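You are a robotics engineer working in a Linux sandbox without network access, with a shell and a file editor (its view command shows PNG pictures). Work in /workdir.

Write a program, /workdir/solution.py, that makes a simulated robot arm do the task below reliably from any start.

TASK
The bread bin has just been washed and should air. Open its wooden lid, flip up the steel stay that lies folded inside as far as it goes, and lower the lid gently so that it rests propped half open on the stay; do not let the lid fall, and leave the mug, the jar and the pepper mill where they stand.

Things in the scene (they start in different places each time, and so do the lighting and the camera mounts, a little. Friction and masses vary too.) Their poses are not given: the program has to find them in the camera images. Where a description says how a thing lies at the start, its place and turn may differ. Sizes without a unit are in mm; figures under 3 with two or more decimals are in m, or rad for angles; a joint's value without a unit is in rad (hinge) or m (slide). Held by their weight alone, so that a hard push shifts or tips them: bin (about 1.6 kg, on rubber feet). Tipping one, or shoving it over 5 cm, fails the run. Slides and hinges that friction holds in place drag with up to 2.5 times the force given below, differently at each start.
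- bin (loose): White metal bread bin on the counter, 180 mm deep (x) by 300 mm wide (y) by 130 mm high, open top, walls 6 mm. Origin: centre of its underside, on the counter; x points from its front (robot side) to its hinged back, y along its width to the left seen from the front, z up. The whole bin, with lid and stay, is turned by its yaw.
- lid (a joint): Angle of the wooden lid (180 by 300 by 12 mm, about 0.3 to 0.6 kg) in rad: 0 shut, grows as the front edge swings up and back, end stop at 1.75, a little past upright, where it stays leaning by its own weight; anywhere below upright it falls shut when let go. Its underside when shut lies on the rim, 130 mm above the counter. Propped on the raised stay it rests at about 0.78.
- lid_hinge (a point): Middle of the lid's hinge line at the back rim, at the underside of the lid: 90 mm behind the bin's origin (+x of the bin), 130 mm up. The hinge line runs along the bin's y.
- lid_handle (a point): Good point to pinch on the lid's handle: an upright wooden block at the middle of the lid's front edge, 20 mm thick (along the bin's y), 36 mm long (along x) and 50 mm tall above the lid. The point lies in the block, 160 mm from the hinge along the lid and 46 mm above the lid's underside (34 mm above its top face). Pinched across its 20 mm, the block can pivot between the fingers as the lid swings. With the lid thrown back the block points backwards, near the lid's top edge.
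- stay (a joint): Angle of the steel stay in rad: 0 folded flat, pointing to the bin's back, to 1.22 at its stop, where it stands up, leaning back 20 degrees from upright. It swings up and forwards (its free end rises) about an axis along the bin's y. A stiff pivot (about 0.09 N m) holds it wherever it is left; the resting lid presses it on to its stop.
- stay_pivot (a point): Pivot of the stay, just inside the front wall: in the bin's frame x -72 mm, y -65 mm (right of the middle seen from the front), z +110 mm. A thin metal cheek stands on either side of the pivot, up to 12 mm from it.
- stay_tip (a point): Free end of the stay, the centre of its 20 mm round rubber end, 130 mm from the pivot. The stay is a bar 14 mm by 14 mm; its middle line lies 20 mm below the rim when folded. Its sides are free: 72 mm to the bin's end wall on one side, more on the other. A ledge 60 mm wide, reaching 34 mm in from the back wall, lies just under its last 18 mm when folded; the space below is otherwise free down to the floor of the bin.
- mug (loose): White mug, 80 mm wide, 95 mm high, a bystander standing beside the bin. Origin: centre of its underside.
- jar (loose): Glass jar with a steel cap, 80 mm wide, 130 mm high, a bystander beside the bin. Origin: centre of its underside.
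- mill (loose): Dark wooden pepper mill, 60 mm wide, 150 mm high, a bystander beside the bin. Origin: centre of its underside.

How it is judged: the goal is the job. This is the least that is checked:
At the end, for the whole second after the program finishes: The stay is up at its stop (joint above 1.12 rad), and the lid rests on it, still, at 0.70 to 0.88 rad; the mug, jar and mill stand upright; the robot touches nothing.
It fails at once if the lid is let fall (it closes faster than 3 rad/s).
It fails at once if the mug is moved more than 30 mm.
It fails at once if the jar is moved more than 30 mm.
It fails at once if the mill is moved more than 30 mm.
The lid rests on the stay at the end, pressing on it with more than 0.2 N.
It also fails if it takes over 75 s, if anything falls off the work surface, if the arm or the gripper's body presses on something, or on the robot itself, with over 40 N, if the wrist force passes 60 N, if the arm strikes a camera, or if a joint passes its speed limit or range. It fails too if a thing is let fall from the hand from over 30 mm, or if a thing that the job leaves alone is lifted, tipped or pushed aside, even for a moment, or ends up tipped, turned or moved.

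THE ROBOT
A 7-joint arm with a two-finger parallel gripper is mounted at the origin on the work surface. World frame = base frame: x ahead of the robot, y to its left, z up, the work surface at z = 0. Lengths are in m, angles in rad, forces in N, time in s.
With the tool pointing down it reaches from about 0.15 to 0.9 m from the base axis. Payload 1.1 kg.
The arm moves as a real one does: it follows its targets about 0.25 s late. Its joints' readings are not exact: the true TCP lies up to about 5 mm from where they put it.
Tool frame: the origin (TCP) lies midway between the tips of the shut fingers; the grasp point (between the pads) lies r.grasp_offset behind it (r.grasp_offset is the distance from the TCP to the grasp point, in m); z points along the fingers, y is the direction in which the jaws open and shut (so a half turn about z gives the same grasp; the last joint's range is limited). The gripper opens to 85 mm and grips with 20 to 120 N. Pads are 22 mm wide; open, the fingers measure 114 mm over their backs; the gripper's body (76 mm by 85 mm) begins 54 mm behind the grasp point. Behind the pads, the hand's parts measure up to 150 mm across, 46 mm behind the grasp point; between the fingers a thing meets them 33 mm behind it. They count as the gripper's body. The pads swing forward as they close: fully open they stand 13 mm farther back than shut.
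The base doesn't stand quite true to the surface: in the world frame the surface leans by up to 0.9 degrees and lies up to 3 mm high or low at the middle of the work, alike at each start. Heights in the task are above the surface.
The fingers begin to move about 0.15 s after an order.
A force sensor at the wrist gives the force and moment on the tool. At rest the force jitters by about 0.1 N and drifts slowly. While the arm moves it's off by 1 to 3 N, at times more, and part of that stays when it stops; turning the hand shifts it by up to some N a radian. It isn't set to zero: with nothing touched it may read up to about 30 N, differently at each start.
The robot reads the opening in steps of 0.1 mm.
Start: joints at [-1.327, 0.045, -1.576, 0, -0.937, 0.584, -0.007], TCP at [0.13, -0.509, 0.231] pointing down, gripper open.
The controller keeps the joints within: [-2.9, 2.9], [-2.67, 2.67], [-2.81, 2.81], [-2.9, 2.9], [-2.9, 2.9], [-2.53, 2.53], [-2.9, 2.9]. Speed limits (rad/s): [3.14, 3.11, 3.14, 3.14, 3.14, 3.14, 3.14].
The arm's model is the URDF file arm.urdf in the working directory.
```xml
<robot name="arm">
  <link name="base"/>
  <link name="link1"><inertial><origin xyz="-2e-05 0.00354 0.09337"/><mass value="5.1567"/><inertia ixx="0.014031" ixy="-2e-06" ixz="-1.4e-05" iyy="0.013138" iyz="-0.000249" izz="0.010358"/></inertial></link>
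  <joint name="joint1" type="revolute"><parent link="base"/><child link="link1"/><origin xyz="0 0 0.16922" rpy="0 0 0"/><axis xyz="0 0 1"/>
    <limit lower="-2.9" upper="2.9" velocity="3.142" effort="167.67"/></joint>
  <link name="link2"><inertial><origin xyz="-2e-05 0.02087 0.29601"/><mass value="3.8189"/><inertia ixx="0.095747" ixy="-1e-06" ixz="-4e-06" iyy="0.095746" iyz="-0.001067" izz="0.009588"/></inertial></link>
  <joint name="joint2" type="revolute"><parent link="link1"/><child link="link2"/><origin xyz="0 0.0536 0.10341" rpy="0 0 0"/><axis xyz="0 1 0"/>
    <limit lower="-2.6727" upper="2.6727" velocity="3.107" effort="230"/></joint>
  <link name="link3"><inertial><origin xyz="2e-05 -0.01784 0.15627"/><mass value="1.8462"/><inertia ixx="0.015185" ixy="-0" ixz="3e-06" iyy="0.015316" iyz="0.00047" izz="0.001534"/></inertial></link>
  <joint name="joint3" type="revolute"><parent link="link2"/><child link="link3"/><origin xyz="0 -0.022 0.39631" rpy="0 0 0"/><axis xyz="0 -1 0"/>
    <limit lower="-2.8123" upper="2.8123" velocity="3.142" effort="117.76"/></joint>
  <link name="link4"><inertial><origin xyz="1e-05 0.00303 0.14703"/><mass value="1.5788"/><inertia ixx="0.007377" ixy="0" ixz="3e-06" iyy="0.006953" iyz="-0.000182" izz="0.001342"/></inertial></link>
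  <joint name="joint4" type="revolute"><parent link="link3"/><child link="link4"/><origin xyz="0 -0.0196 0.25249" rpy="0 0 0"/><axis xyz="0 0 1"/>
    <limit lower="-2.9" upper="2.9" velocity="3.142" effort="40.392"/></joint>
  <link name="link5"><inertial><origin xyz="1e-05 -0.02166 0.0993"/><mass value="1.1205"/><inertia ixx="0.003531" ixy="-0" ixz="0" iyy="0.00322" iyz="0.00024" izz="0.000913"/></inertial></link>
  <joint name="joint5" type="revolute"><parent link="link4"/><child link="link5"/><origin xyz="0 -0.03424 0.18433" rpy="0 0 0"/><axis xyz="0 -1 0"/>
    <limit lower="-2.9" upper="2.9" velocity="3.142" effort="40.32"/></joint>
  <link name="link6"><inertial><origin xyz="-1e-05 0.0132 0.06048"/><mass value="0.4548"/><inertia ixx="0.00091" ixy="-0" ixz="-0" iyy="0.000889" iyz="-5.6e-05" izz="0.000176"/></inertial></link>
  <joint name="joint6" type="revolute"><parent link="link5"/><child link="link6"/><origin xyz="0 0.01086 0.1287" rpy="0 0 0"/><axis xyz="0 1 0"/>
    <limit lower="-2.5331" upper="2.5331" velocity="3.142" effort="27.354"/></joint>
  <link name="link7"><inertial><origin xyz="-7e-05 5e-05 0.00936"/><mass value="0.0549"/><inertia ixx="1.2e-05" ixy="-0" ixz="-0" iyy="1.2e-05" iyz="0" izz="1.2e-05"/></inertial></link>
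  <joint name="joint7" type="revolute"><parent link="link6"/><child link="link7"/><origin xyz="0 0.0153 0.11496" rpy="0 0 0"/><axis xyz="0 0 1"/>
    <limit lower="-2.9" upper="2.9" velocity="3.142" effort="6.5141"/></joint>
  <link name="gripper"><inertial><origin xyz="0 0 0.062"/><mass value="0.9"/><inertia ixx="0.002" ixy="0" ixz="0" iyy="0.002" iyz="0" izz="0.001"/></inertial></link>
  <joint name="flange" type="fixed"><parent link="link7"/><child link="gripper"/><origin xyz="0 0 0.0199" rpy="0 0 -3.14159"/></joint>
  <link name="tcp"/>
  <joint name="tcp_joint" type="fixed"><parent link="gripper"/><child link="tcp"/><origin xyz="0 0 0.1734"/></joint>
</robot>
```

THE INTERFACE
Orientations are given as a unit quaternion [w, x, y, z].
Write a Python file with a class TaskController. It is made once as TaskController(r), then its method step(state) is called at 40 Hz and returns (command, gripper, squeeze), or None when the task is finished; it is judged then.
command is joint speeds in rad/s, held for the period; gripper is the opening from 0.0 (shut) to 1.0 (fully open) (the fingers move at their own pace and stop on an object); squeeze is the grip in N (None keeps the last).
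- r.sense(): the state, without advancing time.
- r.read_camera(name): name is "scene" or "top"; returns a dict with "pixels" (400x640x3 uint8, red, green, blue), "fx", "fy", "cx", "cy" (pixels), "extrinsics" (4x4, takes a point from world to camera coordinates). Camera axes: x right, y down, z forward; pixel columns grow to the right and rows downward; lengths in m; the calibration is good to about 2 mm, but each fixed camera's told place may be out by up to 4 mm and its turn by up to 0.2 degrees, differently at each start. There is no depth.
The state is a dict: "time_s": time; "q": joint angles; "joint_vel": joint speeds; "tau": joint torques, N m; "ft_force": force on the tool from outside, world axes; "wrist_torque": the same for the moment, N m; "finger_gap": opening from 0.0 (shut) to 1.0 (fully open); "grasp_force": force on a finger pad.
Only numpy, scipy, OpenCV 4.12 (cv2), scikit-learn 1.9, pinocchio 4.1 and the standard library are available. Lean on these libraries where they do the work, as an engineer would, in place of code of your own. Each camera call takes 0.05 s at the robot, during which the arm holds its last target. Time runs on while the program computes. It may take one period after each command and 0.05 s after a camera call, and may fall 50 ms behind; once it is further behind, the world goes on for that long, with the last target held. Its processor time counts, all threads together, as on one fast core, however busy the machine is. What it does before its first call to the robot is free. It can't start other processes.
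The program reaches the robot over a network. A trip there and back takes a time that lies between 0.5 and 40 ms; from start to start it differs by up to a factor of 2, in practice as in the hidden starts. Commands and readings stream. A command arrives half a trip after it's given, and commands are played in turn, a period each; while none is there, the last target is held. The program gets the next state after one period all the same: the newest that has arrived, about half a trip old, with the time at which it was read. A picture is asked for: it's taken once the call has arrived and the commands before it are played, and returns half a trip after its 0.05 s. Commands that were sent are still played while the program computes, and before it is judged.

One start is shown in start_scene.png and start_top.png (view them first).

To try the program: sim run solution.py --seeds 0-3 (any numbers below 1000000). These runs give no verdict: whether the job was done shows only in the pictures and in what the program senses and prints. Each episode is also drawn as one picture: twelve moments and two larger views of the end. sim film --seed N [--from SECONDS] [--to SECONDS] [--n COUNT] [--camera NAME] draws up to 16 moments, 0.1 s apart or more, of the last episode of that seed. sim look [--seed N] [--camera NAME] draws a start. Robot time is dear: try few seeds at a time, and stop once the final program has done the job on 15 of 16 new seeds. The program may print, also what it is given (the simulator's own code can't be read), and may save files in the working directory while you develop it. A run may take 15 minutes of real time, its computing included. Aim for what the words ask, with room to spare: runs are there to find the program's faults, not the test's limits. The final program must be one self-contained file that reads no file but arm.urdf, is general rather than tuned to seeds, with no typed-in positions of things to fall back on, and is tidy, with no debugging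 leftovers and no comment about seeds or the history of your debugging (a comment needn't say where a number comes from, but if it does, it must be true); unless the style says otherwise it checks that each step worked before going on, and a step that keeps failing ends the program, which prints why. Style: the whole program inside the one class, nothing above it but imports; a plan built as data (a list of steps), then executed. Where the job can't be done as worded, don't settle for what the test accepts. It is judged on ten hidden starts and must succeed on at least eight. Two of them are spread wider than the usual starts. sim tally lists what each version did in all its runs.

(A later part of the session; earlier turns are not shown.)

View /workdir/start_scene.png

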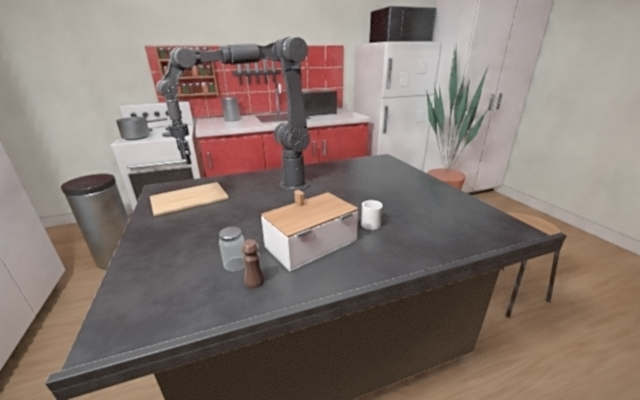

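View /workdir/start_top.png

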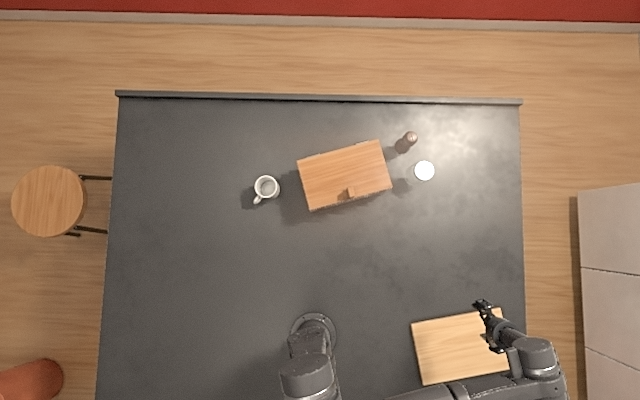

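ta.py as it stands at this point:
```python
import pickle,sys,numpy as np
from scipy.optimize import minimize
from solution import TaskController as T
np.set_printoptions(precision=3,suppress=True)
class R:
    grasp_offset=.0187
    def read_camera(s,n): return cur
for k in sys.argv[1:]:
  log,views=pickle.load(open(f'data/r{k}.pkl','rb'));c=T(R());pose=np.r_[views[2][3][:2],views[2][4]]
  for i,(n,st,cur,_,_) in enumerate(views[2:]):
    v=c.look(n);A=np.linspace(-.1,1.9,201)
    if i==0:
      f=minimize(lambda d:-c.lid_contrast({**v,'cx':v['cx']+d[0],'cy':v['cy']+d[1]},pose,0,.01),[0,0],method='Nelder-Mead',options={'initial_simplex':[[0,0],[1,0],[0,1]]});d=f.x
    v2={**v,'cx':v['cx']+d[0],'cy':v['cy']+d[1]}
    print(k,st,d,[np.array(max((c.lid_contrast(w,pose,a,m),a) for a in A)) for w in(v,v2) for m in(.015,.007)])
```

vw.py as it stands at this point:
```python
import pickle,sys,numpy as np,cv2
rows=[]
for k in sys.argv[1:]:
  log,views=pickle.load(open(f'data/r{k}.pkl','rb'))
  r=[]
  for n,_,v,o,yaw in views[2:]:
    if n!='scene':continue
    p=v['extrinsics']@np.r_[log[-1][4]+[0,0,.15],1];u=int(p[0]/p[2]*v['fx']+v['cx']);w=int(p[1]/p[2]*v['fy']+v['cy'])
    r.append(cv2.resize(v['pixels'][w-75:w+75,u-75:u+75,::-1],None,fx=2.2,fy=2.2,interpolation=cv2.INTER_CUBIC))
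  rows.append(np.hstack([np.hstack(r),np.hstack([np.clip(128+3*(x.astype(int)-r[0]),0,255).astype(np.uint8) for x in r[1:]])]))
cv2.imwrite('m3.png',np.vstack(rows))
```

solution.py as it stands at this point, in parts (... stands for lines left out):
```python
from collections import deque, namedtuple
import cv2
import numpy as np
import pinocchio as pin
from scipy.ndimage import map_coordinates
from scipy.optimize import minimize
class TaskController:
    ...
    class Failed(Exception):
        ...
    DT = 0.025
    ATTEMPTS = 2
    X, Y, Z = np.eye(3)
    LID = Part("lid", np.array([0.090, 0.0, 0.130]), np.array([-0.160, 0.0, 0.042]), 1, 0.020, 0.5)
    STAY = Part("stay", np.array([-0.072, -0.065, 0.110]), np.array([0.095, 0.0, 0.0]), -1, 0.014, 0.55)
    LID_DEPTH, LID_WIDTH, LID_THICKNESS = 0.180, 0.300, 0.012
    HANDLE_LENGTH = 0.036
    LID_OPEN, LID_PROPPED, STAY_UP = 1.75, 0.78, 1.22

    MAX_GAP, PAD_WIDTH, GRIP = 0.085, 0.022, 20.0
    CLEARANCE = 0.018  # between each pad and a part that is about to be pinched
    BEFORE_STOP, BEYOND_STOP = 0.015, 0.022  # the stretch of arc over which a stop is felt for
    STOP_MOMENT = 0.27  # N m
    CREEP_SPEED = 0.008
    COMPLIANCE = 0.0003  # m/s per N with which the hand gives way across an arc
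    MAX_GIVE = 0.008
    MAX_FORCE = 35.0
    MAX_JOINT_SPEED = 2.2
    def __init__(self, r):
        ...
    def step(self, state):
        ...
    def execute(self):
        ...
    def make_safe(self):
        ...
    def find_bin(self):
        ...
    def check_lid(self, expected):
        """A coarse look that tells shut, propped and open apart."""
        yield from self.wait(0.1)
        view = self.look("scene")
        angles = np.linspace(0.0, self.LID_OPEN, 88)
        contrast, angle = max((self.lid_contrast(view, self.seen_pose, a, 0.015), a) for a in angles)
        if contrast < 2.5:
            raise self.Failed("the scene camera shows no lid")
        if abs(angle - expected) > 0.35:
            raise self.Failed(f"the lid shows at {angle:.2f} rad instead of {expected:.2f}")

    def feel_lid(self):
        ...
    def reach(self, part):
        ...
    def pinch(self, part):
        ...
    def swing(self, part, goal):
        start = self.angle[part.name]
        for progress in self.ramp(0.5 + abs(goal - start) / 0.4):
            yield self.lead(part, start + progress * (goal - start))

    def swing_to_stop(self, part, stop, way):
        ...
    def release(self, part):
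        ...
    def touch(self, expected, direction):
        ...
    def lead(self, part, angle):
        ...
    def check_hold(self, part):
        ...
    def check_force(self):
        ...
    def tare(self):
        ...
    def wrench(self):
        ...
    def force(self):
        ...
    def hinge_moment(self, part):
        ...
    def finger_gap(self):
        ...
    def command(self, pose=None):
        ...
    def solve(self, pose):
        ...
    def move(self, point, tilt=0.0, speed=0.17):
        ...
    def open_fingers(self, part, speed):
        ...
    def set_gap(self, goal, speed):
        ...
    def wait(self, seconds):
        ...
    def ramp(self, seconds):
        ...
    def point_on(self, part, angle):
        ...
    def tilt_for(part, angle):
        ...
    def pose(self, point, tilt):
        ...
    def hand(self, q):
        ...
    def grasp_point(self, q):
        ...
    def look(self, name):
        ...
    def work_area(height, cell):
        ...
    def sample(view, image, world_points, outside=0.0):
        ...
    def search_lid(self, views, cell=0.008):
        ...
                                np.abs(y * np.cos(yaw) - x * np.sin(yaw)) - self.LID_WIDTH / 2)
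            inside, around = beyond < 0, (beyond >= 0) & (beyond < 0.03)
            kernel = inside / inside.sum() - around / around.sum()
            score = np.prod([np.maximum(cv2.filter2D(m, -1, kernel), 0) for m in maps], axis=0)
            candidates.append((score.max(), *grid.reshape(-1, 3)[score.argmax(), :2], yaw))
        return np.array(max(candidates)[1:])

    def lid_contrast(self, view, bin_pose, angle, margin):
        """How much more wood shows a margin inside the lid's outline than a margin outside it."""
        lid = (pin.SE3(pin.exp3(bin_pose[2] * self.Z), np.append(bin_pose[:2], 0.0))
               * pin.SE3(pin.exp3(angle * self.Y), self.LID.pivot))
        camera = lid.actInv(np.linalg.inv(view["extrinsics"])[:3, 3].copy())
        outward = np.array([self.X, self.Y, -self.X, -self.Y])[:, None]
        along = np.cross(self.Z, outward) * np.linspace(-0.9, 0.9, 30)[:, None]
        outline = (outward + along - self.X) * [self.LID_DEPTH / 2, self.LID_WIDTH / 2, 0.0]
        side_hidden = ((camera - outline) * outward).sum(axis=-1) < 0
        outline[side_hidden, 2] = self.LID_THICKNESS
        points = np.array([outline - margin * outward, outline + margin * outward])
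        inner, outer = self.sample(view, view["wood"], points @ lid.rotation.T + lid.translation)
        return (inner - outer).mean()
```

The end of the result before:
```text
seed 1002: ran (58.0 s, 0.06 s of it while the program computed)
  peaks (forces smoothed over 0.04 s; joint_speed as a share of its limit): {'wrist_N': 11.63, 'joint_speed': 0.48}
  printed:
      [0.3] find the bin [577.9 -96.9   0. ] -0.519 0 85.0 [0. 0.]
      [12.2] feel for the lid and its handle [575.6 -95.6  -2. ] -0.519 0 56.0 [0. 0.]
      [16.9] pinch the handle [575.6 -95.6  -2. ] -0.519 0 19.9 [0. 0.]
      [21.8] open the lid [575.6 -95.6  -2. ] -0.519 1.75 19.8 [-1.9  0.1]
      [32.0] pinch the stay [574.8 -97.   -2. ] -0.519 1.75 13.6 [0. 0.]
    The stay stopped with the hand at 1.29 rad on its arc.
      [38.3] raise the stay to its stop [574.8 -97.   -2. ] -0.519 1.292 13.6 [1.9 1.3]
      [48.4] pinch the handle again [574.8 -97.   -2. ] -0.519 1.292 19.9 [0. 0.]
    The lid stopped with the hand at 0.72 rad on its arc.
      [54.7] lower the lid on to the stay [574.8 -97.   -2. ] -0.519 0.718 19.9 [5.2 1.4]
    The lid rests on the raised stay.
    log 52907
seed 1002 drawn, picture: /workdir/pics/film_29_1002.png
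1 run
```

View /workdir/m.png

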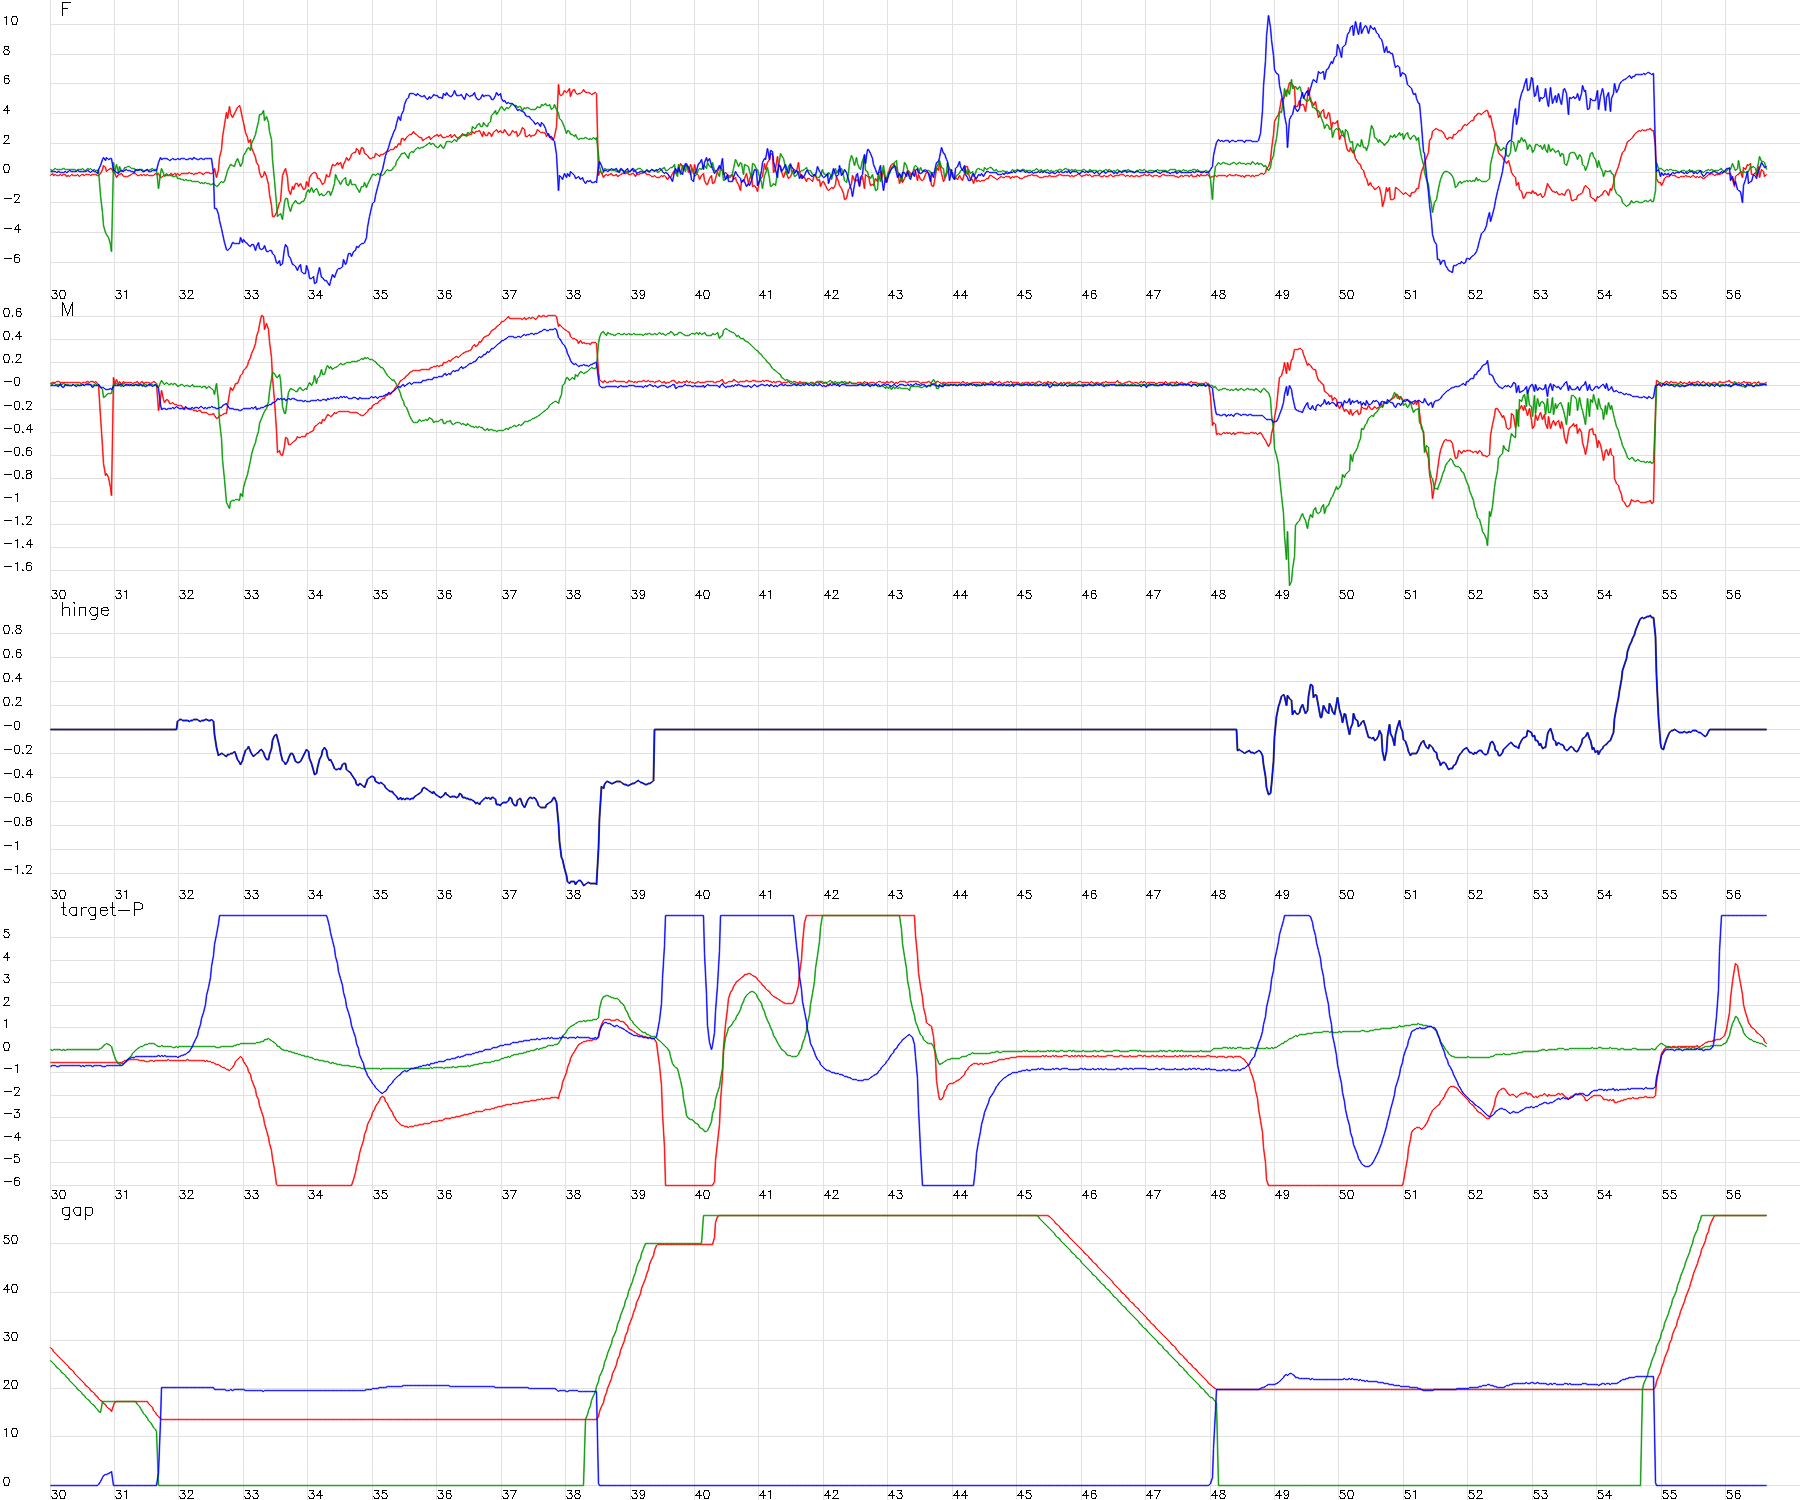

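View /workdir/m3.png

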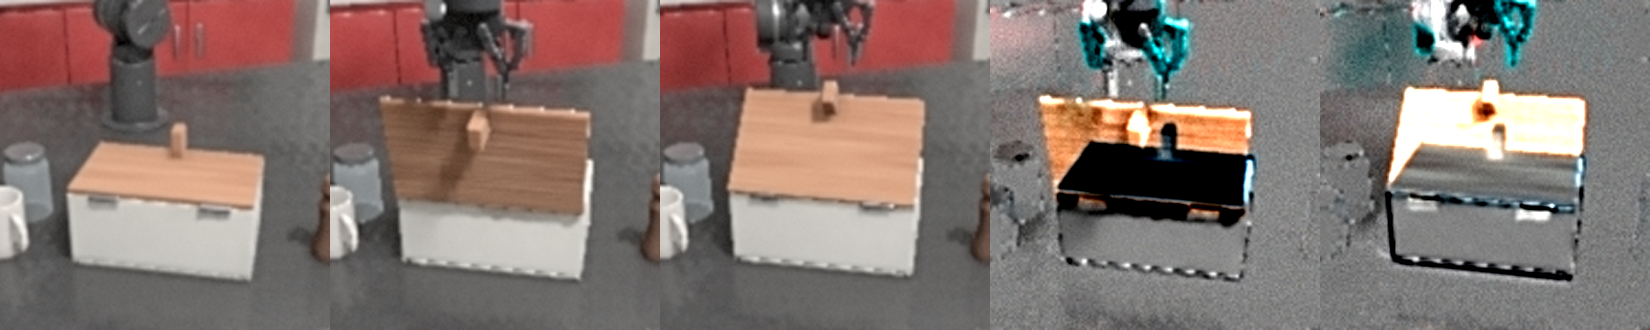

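```bash
cd /workdir; sed -i 's|abs(goal - start) / 0.4)|abs(goal - start) / 0.3)|; s|= 0.015, 0.022 |= 0.015, 0.026 |' solution.py; sim run solution.py --seeds 2000-2007 | tee f1.txt | grep -v printed
```

```text
seed 2000: ran (61.15 s, 0.06 s of it while the program computed)
  peaks (forces smoothed over 0.04 s; joint_speed as a share of its limit): {'wrist_N': 13.93, 'joint_speed': 0.49}
    The stay stopped with the hand at 1.28 rad on its arc.
    The lid stopped with the hand at 0.74 rad on its arc.
    The lid rests on the raised stay.
seed 2001: ran (60.82 s, 0.06 s of it while the program computed)
  peaks (forces smoothed over 0.04 s; joint_speed as a share of its limit): {'wrist_N': 11.14, 'joint_speed': 0.38}
    The stay stopped with the hand at 1.25 rad on its arc.
    The lid stopped with the hand at 0.73 rad on its arc.
    The lid rests on the raised stay.
seed 2002: ran (61.02 s, 0.06 s of it while the program computed)
  peaks (forces smoothed over 0.04 s; joint_speed as a share of its limit): {'wrist_N': 12.47, 'joint_speed': 0.46}
    The stay stopped with the hand at 1.27 rad on its arc.
    The lid stopped with the hand at 0.73 rad on its arc.
    The lid rests on the raised stay.
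seed 2003: ran (27.83 s, 0.06 s of it while the program computed)
  peaks (forces smoothed over 0.04 s; joint_speed as a share of its limit): {'wrist_N': 15.09, 'joint_speed': 0.38}
    Attempt 1 to see that the lid is open failed: the scene camera shows no lid.
    Attempt 2 to see that the lid is open failed: the scene camera shows no lid.
    Giving up: could not see that the lid is open.
seed 2004: ran (60.08 s, 0.06 s of it while the program computed)
  peaks (forces smoothed over 0.04 s; joint_speed as a share of its limit): {'wrist_N': 11.02, 'joint_speed': 0.41}
    The stay stopped with the hand at 1.24 rad on its arc.
    The lid stopped with the hand at 0.73 rad on its arc.
    The lid rests on the raised stay.
seed 2005: ran (60.48 s, 0.06 s of it while the program computed)
  peaks (forces smoothed over 0.04 s; joint_speed as a share of its limit): {'wrist_N': 11.52, 'joint_speed': 0.47}
    The stay stopped with the hand at 1.24 rad on its arc.
    The lid stopped with the hand at 0.73 rad on its arc.
    The lid rests on the raised stay.
seed 2006: ran (62.12 s, 0.05 s of it while the program computed)
  peaks (forces smoothed over 0.04 s; joint_speed as a share of its limit): {'wrist_N': 14.08, 'joint_speed': 0.47}
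    The stay stopped with the hand at 1.30 rad on its arc.
    The lid stopped with the hand at 0.73 rad on its arc.
    The lid rests on the raised stay.
seed 2007: ran (61.58 s, 0.06 s of it while the program computed)
  peaks (forces smoothed over 0.04 s; joint_speed as a share of its limit): {'wrist_N': 12.54, 'joint_speed': 0.51}
    The stay stopped with the hand at 1.28 rad on its arc.
    The lid stopped with the hand at 0.73 rad on its arc.
    The lid rests on the raised stay.
seed 2000 drawn, picture: /workdir/pics/film_37_2000.png
seed 2001 drawn, picture: /workdir/pics/film_37_2001.png
seed 2002 drawn, picture: /workdir/pics/film_37_2002.png
seed 2003 drawn, picture: /workdir/pics/film_37_2003.png
seed 2004 drawn, picture: /workdir/pics/film_37_2004.png
seed 2005 drawn, picture: /workdir/pics/film_37_2005.png
seed 2006 drawn, picture: /workdir/pics/film_37_2006.png
seed 2007 drawn, picture: /workdir/pics/film_37_2007.png
8 run
```

View /workdir/pics/film_37_2003.png

```bash
cd /workdir; cat solution.py wrap.txt > dev.py; sim run dev.py --seeds 2003 | tee o.txt; L=$(grep ' log ' o.txt | awk '{print $2}'); python3 ta.py $L; python3 vw.py $L
```

View /workdir/m3.png

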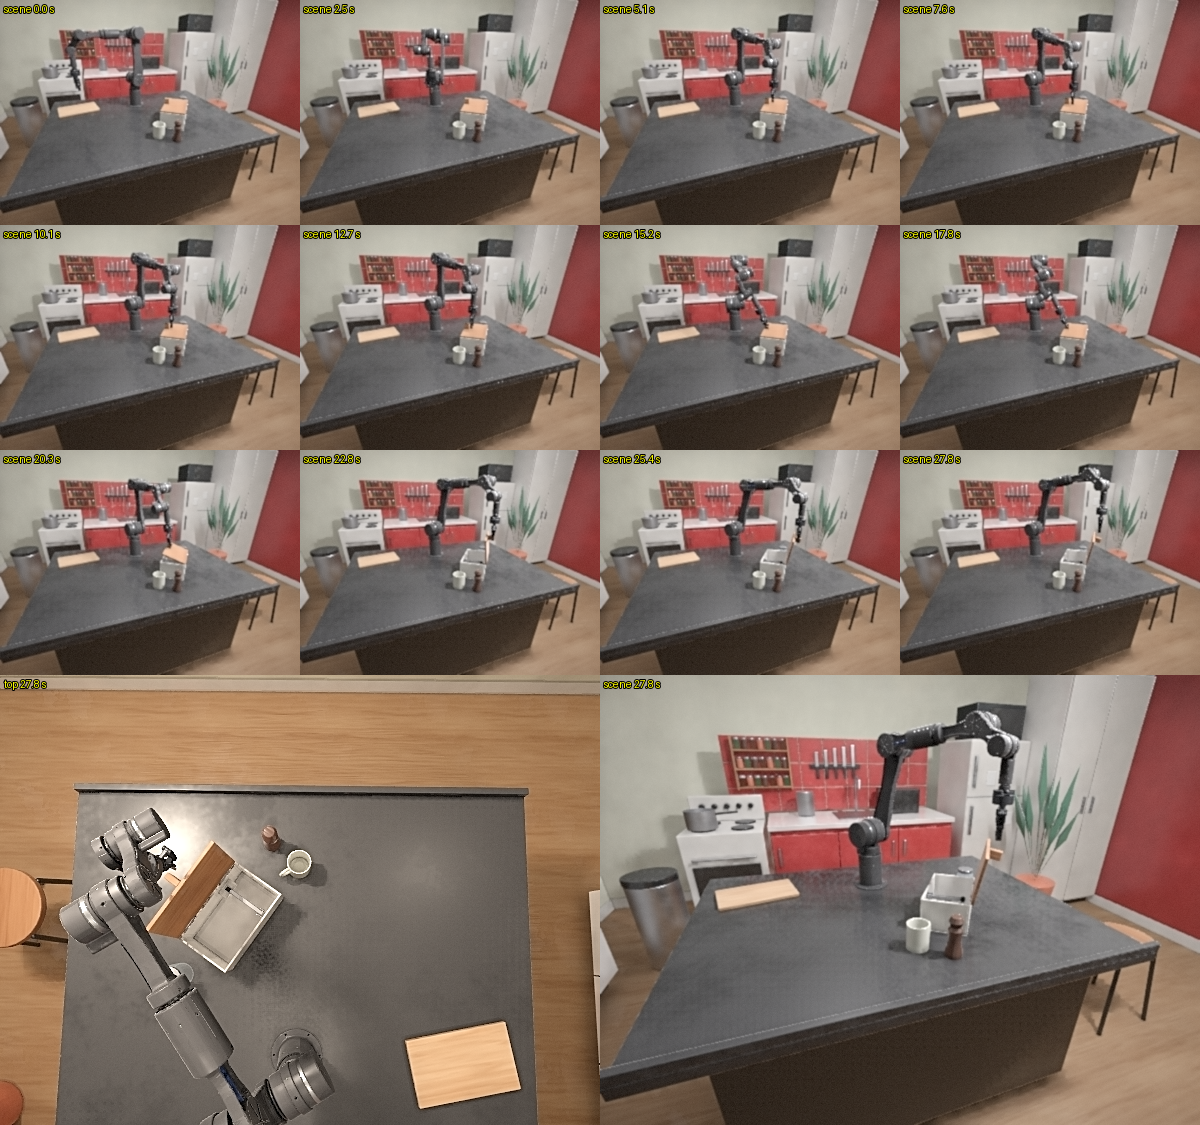

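```text
seed 2003: ran (27.83 s, 0.06 s of it while the program computed)
  peaks (forces smoothed over 0.04 s; joint_speed as a share of its limit): {'wrist_N': 15.09, 'joint_speed': 0.38}
  printed:
      [0.3] find the bin [455.3 216.    0. ] 0.96 0 85.0 [0. 0.]
      [12.9] feel for the lid and its handle [455.3 216.   -3.4] 0.96 0 56.0 [0. 0.]
      [18.0] pinch the handle [459.  213.5  -3.4] 0.96 0 19.8 [0. 0.]
      [24.4] open the lid [459.  213.5  -3.4] 0.96 1.75 19.8 [-2.7  0.3]
    Attempt 1 to see that the lid is open failed: the scene camera shows no lid.
    Attempt 2 to see that the lid is open failed: the scene camera shows no lid.
    Giving up: could not see that the lid is open.
    log 77745
seed 2003 drawn, picture: /workdir/pics/film_38_2003.png
1 run
77745 find the bin [ 0.127 -0.081] [array([45.818,  0.01 ]), array([25.833,  0.   ]), array([45.792,  0.01 ]), array([25.846,  0.   ])]
77745 see that the lid is open [ 0.127 -0.081] [array([7.37, 1.87]), array([3.583, 1.87 ]), array([7.341, 1.86 ]), array([3.561, 1.87 ])]
77745 see that the lid is open [ 0.127 -0.081] [array([7.462, 1.87 ]), array([3.61, 1.87]), array([7.414, 1.87 ]), array([3.598, 1.86 ])]
```

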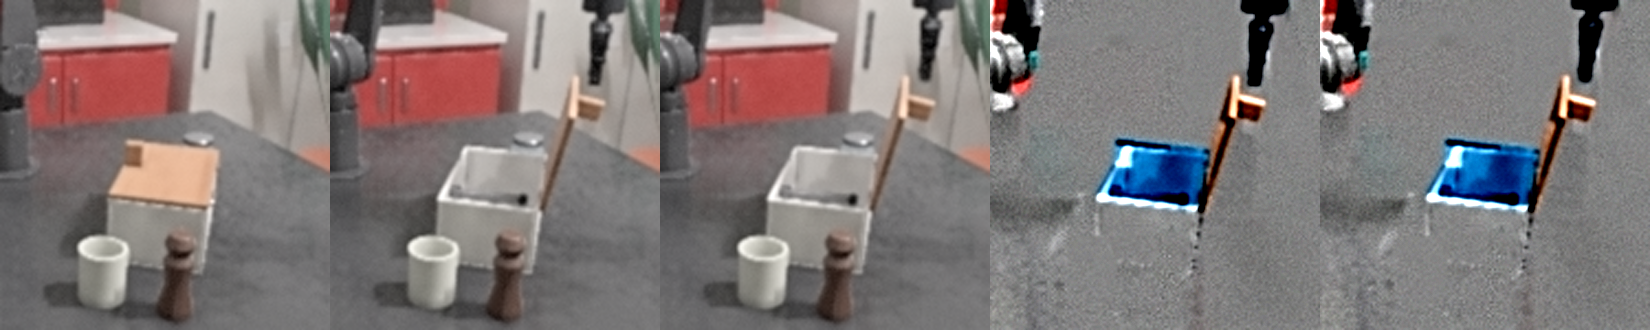

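```bash
cd /workdir; for s in $(seq 100 219); do sim look --seed $s --camera top; done | cut -d' ' -f2 > looks.txt; python3 - <<'E'
import cv2,numpy as np,pickle,glob
from solution import TaskController as T
d=pickle.load(open(glob.glob('data/g*')[0],'rb'))['top']
class R:
    grasp_offset=.0187
    def read_camera(s,n): return d
c=T(R());P=[]
for f in open('looks.txt').read().split():
    d['pixels']=cv2.imread(f)[...,::-1].copy();v=c.look('top');w=v['wood'];w[290:]=0;w[:105]=0;w[:,:135]=0;w[:,500:]=0
    P.append(c.search_lid([v]))
P=np.array(P);b=np.arctan2(P[:,1],P[:,0]);A=np.c_[P,np.hypot(P[:,0],P[:,1]),b,P[:,2]-b]
np.set_printoptions(precision=2,suppress=True);print('x y yaw r bearing rel');print(np.percentile(A,[0,5,25,50,75,95,100],axis=0));print(np.corrcoef(b,P[:,2])[0,1]);print(100+A.argmin(0),100+A.argmax(0));print(A[A.argmin(0)],A[A.argmax(0)])
E
```

```text
x y yaw r bearing rel
[[ 0.46 -0.24 -0.79  0.48 -0.42 -0.82]
 [ 0.49 -0.2  -0.44  0.5  -0.36 -0.63]
 [ 0.52 -0.08 -0.17  0.54 -0.13 -0.23]
 [ 0.57  0.02  0.04  0.58  0.04 -0.06]
 [ 0.59  0.12  0.26  0.61  0.22  0.24]
 [ 0.64  0.2   0.52  0.65  0.36  0.59]
 [ 0.66  0.27  0.61  0.67  0.43  0.91]]
0.11812291588055361
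[135 142 180 135 190 141] [199 118 124 208 118 142]
[[ 0.46 -0.12  0.35  0.48 -0.24  0.59]
 [ 0.59 -0.24  0.52  0.64 -0.39  0.91]
 [ 0.58 -0.05 -0.79  0.58 -0.09 -0.7 ]
 [ 0.46 -0.12  0.35  0.48 -0.24  0.59]
 [ 0.5  -0.22  0.09  0.54 -0.42  0.5 ]
 [ 0.64  0.08 -0.7   0.64  0.12 -0.82]] [[ 0.66 -0.03 -0.7   0.66 -0.04 -0.66]
 [ 0.58  0.27  0.26  0.64  0.43 -0.17]
 [ 0.5   0.12  0.61  0.52  0.23  0.38]
 [ 0.65  0.16  0.35  0.67  0.25  0.1 ]
 [ 0.58  0.27  0.26  0.64  0.43 -0.17]
 [ 0.59 -0.24  0.52  0.64 -0.39  0.91]]
```

```bash
cd /workdir; python3 - <<'E'
s=open('solution.py').read()
def R(a,b):
    global s
    assert s.count(a)==1,a
    s=s.replace(a,b)
R('''        if contrast < 2.5:
''','''        camera = self.camera_in(self.lid_frame(self.seen_pose, expected), view)
        edge_on = abs(camera[2]) < 0.35 * np.linalg.norm(camera)
        if edge_on and contrast < 10.0:
            return  # Edge-on the lid hardly shows; at one of its other resting angles it would show clearly.
        if contrast < 2.5:
''')
R('''        lid = (pin.SE3(pin.exp3(bin_pose[2] * self.Z), np.append(bin_pose[:2], 0.0))
               * pin.SE3(pin.exp3(angle * self.Y), self.LID.pivot))
        camera = lid.actInv(np.linalg.inv(view["extrinsics"])[:3, 3].copy())
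''','''        lid = self.lid_frame(bin_pose, angle)
        camera = self.camera_in(lid, view)
''')
R('''    def lid_contrast(''','''    def lid_frame(self, bin_pose, angle):
        bin_frame = pin.SE3(pin.exp3(bin_pose[2] * self.Z), np.append(bin_pose[:2], 0.0))
        return bin_frame * pin.SE3(pin.exp3(angle * self.Y), self.LID.pivot)

    @staticmethod
    def camera_in(frame, view):
        return frame.actInv(np.linalg.inv(view["extrinsics"])[:3, 3].copy())

    def lid_contrast(''')
open('solution.py','w').write(s)
import pickle,glob,numpy as np
from solution import TaskController as T
class Rb:
    grasp_offset=.0187
    def read_camera(s,n): return cur
for f in glob.glob('data/r*'):
  log,views=pickle.load(open(f,'rb'));c=T(Rb());c.seen_pose=np.r_[views[2][3][:2],views[2][4]];o=[]
  for n,st,cur,_,_ in views[2:5]:
    r=''
    for a in(0,1.75,.78):
      try: list(c.check_lid(a));r+='Y'
      except c.Failed: r+='-'
    o.append(r)
  print(f,o)
E
sim run solution.py --seeds 2003;  sim run solution.py --seeds 3000-3007 | tee f1.txt | grep -v printed
```

```text
data/r81039.pkl ['Y--', '-Y-', '--Y']
data/r77745.pkl ['Y--', '-YY', '-YY']
data/r93994.pkl ['Y--', '-Y-', '--Y']
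data/r55199.pkl ['Y--', '-Y-', '--Y']
data/r52907.pkl ['Y--', '-Y-', '--Y']
data/r86471.pkl ['Y--', '-Y-', '--Y']
data/r63249.pkl ['Y--', '-Y-', '--Y']
data/r58650.pkl ['Y--', '-Y-', '--Y']
data/r59815.pkl ['Y--', '-Y-', '--Y']
data/r68058.pkl ['Y--', '-Y-', '--Y']
seed 2003: ran (61.51 s, 0.06 s of it while the program computed)
  peaks (forces smoothed over 0.04 s; joint_speed as a share of its limit): {'wrist_N': 15.09, 'joint_speed': 0.38}
  printed:
    The stay stopped with the hand at 1.25 rad on its arc.
    The lid stopped with the hand at 0.73 rad on its arc.
    The lid rests on the raised stay.
seed 2003 drawn, picture: /workdir/pics/film_39_2003.png
1 run
seed 3000: ran (60.28 s, 0.06 s of it while the program computed)
  peaks (forces smoothed over 0.04 s; joint_speed as a share of its limit): {'wrist_N': 11.0, 'joint_speed': 0.54}
    The stay stopped with the hand at 1.25 rad on its arc.
    The lid stopped with the hand at 0.73 rad on its arc.
    The lid rests on the raised stay.
seed 3001: ran (61.19 s, 0.07 s of it while the program computed)
  peaks (forces smoothed over 0.04 s; joint_speed as a share of its limit): {'wrist_N': 15.28, 'joint_speed': 0.49}
    The stay stopped with the hand at 1.25 rad on its arc.
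    The lid stopped with the hand at 0.72 rad on its arc.
    The lid rests on the raised stay.
seed 3002: ran (59.98 s, 0.06 s of it while the program computed)
  peaks (forces smoothed over 0.04 s; joint_speed as a share of its limit): {'wrist_N': 13.96, 'joint_speed': 0.38}
    The stay stopped with the hand at 1.27 rad on its arc.
    The lid stopped with the hand at 0.73 rad on its arc.
    The lid rests on the raised stay.
seed 3003: ran (61.85 s, 0.06 s of it while the program computed)
  peaks (forces smoothed over 0.04 s; joint_speed as a share of its limit): {'wrist_N': 11.84, 'joint_speed': 0.49}
    The stay stopped with the hand at 1.30 rad on its arc.
    The lid stopped with the hand at 0.73 rad on its arc.
    The lid rests on the raised stay.
seed 3004: ran (61.45 s, 0.06 s of it while the program computed)
  peaks (forces smoothed over 0.04 s; joint_speed as a share of its limit): {'wrist_N': 14.13, 'joint_speed': 0.43}
    The stay stopped with the hand at 1.23 rad on its arc.
    The lid stopped with the hand at 0.74 rad on its arc.
    The lid rests on the raised stay.
seed 3005: ran (61.47 s, 0.07 s of it while the program computed)
  peaks (forces smoothed over 0.04 s; joint_speed as a share of its limit): {'wrist_N': 12.82, 'joint_speed': 0.51}
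    The stay stopped with the hand at 1.29 rad on its arc.
    The lid stopped with the hand at 0.73 rad on its arc.
    The lid rests on the raised stay.
seed 3006: ran (61.76 s, 0.07 s of it while the program computed)
  peaks (forces smoothed over 0.04 s; joint_speed as a share of its limit): {'wrist_N': 12.8, 'joint_speed': 0.52}
    The stay stopped with the hand at 1.31 rad on its arc.
    The lid stopped with the hand at 0.74 rad on its arc.
    The lid rests on the raised stay.
seed 3007: ran (62.08 s, 0.06 s of it while the program computed)
  peaks (forces smoothed over 0.04 s; joint_speed as a share of its limit): {'wrist_N': 13.63, 'joint_speed': 0.5}
    The stay stopped with the hand at 1.26 rad on its arc.
    The lid stopped with the hand at 0.73 rad on its arc.
    The lid rests on the raised stay.
seed 3000 drawn, picture: /workdir/pics/film_47_3000.png
seed 3001 drawn, picture: /workdir/pics/film_47_3001.png
seed 3002 drawn, picture: /workdir/pics/film_47_3002.png
seed 3003 drawn, picture: /workdir/pics/film_47_3003.png
seed 3004 drawn, picture: /workdir/pics/film_47_3004.png
seed 3005 drawn, picture: /workdir/pics/film_47_3005.png
seed 3006 drawn, picture: /workdir/pics/film_47_3006.png
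seed 3007 drawn, picture: /workdir/pics/film_47_3007.png
8 run
```

```bash
cd /workdir; sed -i 's/at one of its other resting angles it would show clearly/had it fallen shut, it would show clearly/' solution.py; sim run solution.py --seeds 3008-3015 | tee f2.txt | grep -v 'printed\|drawn'; python3 - <<'E'
import cv2,numpy as np,re
F=re.findall(r'picture: (\S+)',open('f1.txt').read()+open('f2.txt').read());T=[]
for f in F:
    im=cv2.imread(f);a=cv2.resize(im[80:160,85:215],None,fx=2.4,fy=2.4,interpolation=cv2.INTER_CUBIC);b=cv2.resize(im[675+160:675+320,600+170:600+430],None,fx=1.2,fy=1.2)
    t=np.hstack([a,b]);cv2.putText(t,f[-8:-4],(3,15),0,.5,(0,255,0));T.append(t)
T+=[T[0]*0]*2
cv2.imwrite('m.png',np.vstack([np.hstack(T[3*k:3*k+3]) for k in range(6)]))
E
sim tally
```

View /workdir/m.png

```text
seed 3008: ran (61.17 s, 0.06 s of it while the program computed)
  peaks (forces smoothed over 0.04 s; joint_speed as a share of its limit): {'wrist_N': 13.67, 'joint_speed': 0.51}
    The stay stopped with the hand at 1.27 rad on its arc.
    The lid stopped with the hand at 0.73 rad on its arc.
    The lid rests on the raised stay.
seed 3009: ran (59.63 s, 0.06 s of it while the program computed)
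  peaks (forces smoothed over 0.04 s; joint_speed as a share of its limit): {'wrist_N': 11.03, 'joint_speed': 0.51}
    The stay stopped with the hand at 1.24 rad on its arc.
    The lid stopped with the hand at 0.74 rad on its arc.
    The lid rests on the raised stay.
seed 3010: ran (60.58 s, 0.06 s of it while the program computed)
  peaks (forces smoothed over 0.04 s; joint_speed as a share of its limit): {'wrist_N': 12.32, 'joint_speed': 0.45}
    The stay stopped with the hand at 1.22 rad on its arc.
    The lid stopped with the hand at 0.73 rad on its arc.
    The lid rests on the raised stay.
seed 3011: ran (60.98 s, 0.06 s of it while the program computed)
  peaks (forces smoothed over 0.04 s; joint_speed as a share of its limit): {'wrist_N': 13.45, 'joint_speed': 0.5}
    The stay stopped with the hand at 1.27 rad on its arc.
    The lid stopped with the hand at 0.73 rad on its arc.
    The lid rests on the raised stay.
seed 3012: ran (60.67 s, 0.06 s of it while the program computed)
  peaks (forces smoothed over 0.04 s; joint_speed as a share of its limit): {'wrist_N': 12.44, 'joint_speed': 0.49}
    The stay stopped with the hand at 1.28 rad on its arc.
    The lid stopped with the hand at 0.73 rad on its arc.
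    The lid rests on the raised stay.
seed 3013: ran (61.43 s, 0.07 s of it while the program computed)
  peaks (forces smoothed over 0.04 s; joint_speed as a share of its limit): {'wrist_N': 12.58, 'joint_speed': 0.49}
    The stay stopped with the hand at 1.27 rad on its arc.
    The lid stopped with the hand at 0.74 rad on its arc.
    The lid rests on the raised stay.
seed 3014: ran (61.53 s, 0.06 s of it while the program computed)
  peaks (forces smoothed over 0.04 s; joint_speed as a share of its limit): {'wrist_N': 12.54, 'joint_speed': 0.3}
    The stay stopped with the hand at 1.26 rad on its arc.
    The lid stopped with the hand at 0.73 rad on its arc.
    The lid rests on the raised stay.
seed 3015: ran (60.13 s, 0.06 s of it while the program computed)
  peaks (forces smoothed over 0.04 s; joint_speed as a share of its limit): {'wrist_N': 11.05, 'joint_speed': 0.47}
    The stay stopped with the hand at 1.24 rad on its arc.
    The lid stopped with the hand at 0.73 rad on its arc.
    The lid rests on the raised stay.
8 run
version 1, grab.py: 14 runs, on seeds 0-5,10,13,18-19,26,37,40,45; peak wrist force 0 N, highest fall 0 mm, largest shift of a thing to be left alone 0 mm
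version 2, dev.py: 1 runs, on seeds 0; peak wrist force 18 N, highest fall 0 mm, largest shift of a thing to be left alone 0 mm
version 3, dev.py: 2 runs, on seeds 0-1; peak wrist force 14 N, highest fall 0 mm, largest shift of a thing to be left alone 0 mm
version 4, dev.py: 3 runs, on seeds 2-4; peak wrist force 15 N, highest fall 0 mm, largest shift of a thing to be left alone 0 mm
version 5, dev.py: 3 runs, on seeds 19,26,37; peak wrist force 15 N, highest fall 0 mm, largest shift of a thing to be left alone 0 mm
version 6, solution.py: 4 runs, on seeds 1000-1003; peak wrist force 14 N, highest fall 0 mm, largest shift of a thing to be left alone 0 mm
version 7, dev.py: 1 runs, on seeds 1002; peak wrist force 12 N, highest fall 0 mm, largest shift of a thing to be left alone 0 mm
version 8, dev.py: 1 runs, on seeds 1002; peak wrist force 12 N, highest fall 0 mm, largest shift of a thing to be left alone 0 mm
version 9, solution.py: 8 runs, on seeds 2000-2007; peak wrist force 15 N, highest fall 0 mm, largest shift of a thing to be left alone 0 mm
version 10, dev.py: 1 runs, on seeds 2003; peak wrist force 15 N, highest fall 0 mm, largest shift of a thing to be left alone 0 mm
version 11, solution.py: 9 runs, on seeds 2003,3000-3007; peak wrist force 15 N, highest fall 0 mm, largest shift of a thing to be left alone 0 mm
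version 12, solution.py as it stands: 8 runs, on seeds 3008-3015; peak wrist force 14 N, highest fall 0 mm, largest shift of a thing to be left alone 0 mm
```

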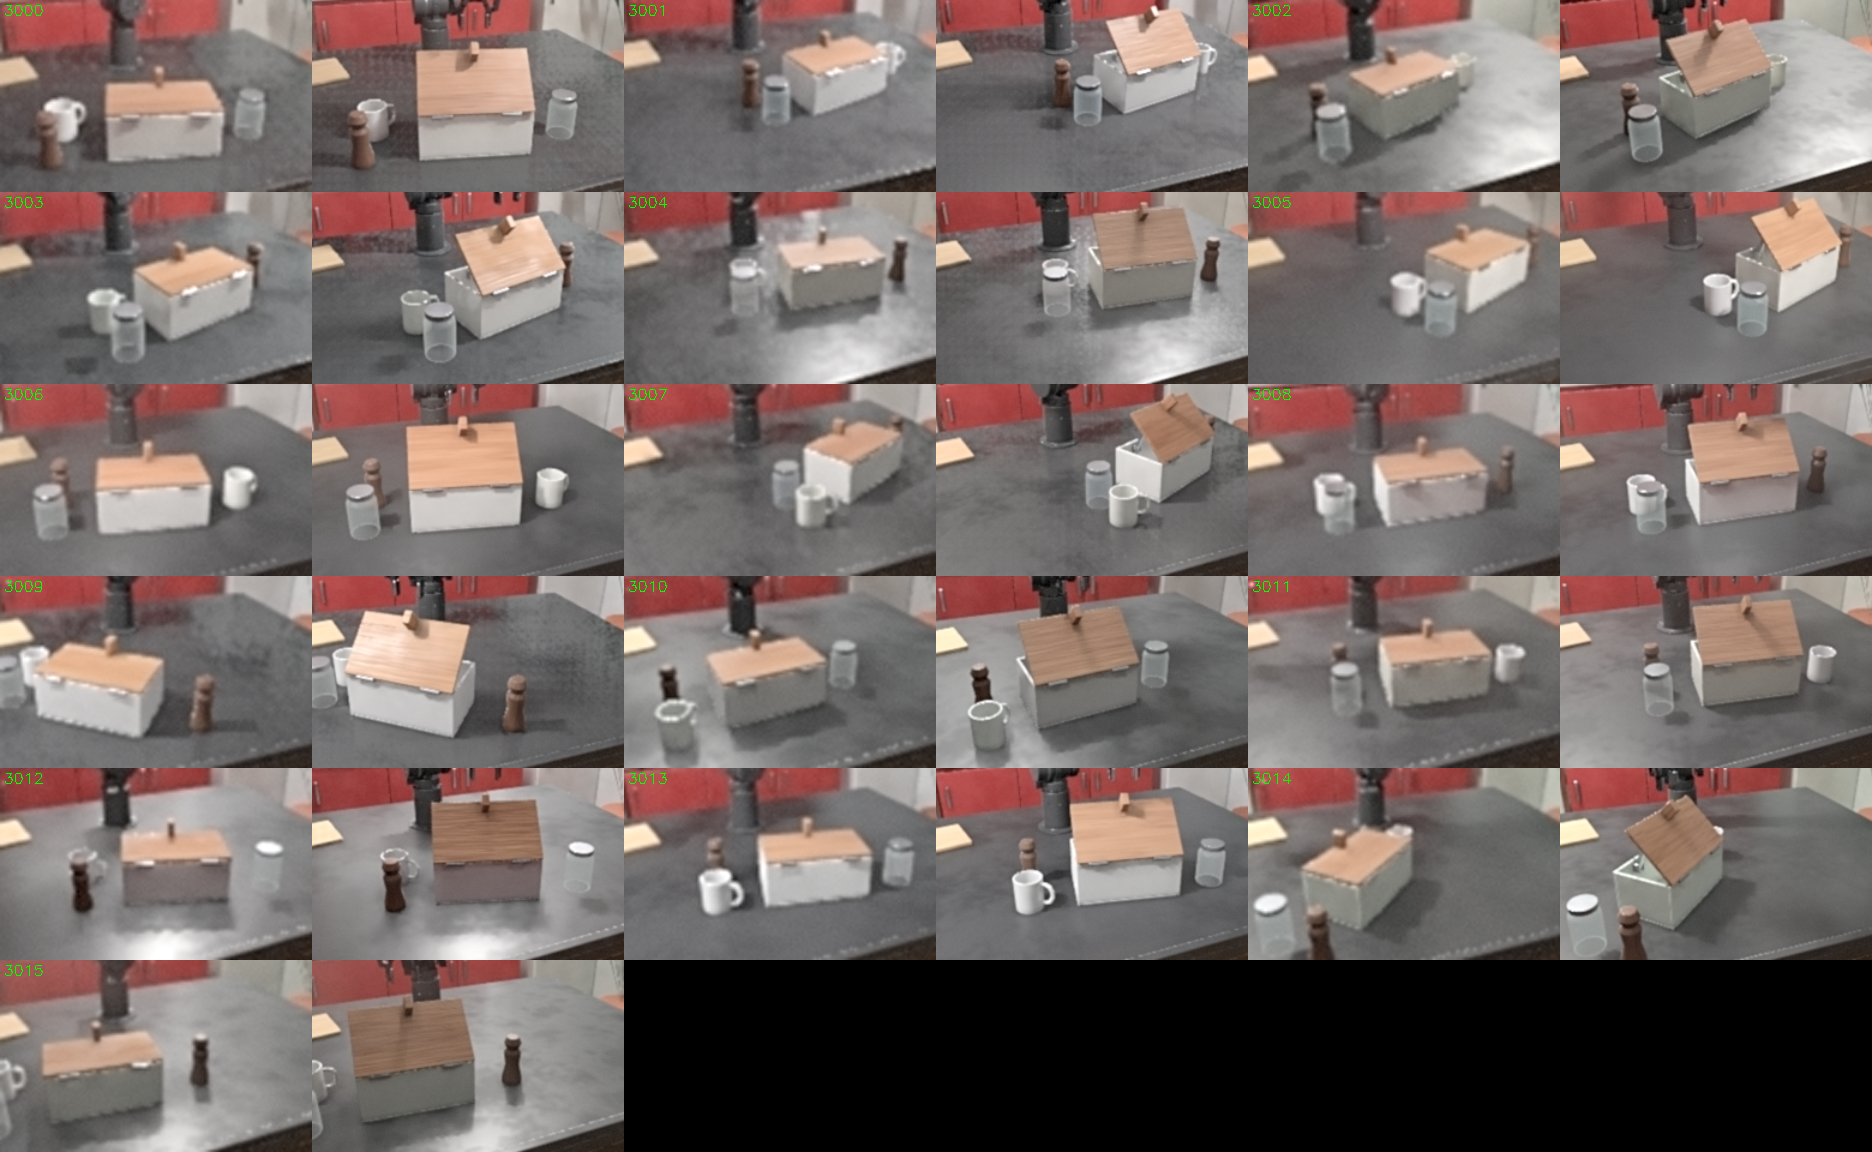

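```bash
cd /workdir; rm -rf data __pycache__ dev.py grab.py v.py tv.py ta.py tk.py pl.py vw.py wrap.txt looks.txt o.txt f1.txt f2.txt m.png m1.png m2.png m3.png; ls; wc -l solution.py; grep -n 'print(' solution.py
```

```text
arm.urdf
pics
solution.py
start_scene.png
start_top.png
428 solution.py
104:                    print(f"Attempt {attempt} to {step.name} failed: {why}.")
106:                print(f"Giving up: could not {step.name}.")
109:        print("The lid rests on the raised stay.")
119:            print(f"Could not let go safely: {why}.")
220:                    print(f"The {part.name} stopped with the hand at {angle:.2f} rad on its arc.")
```

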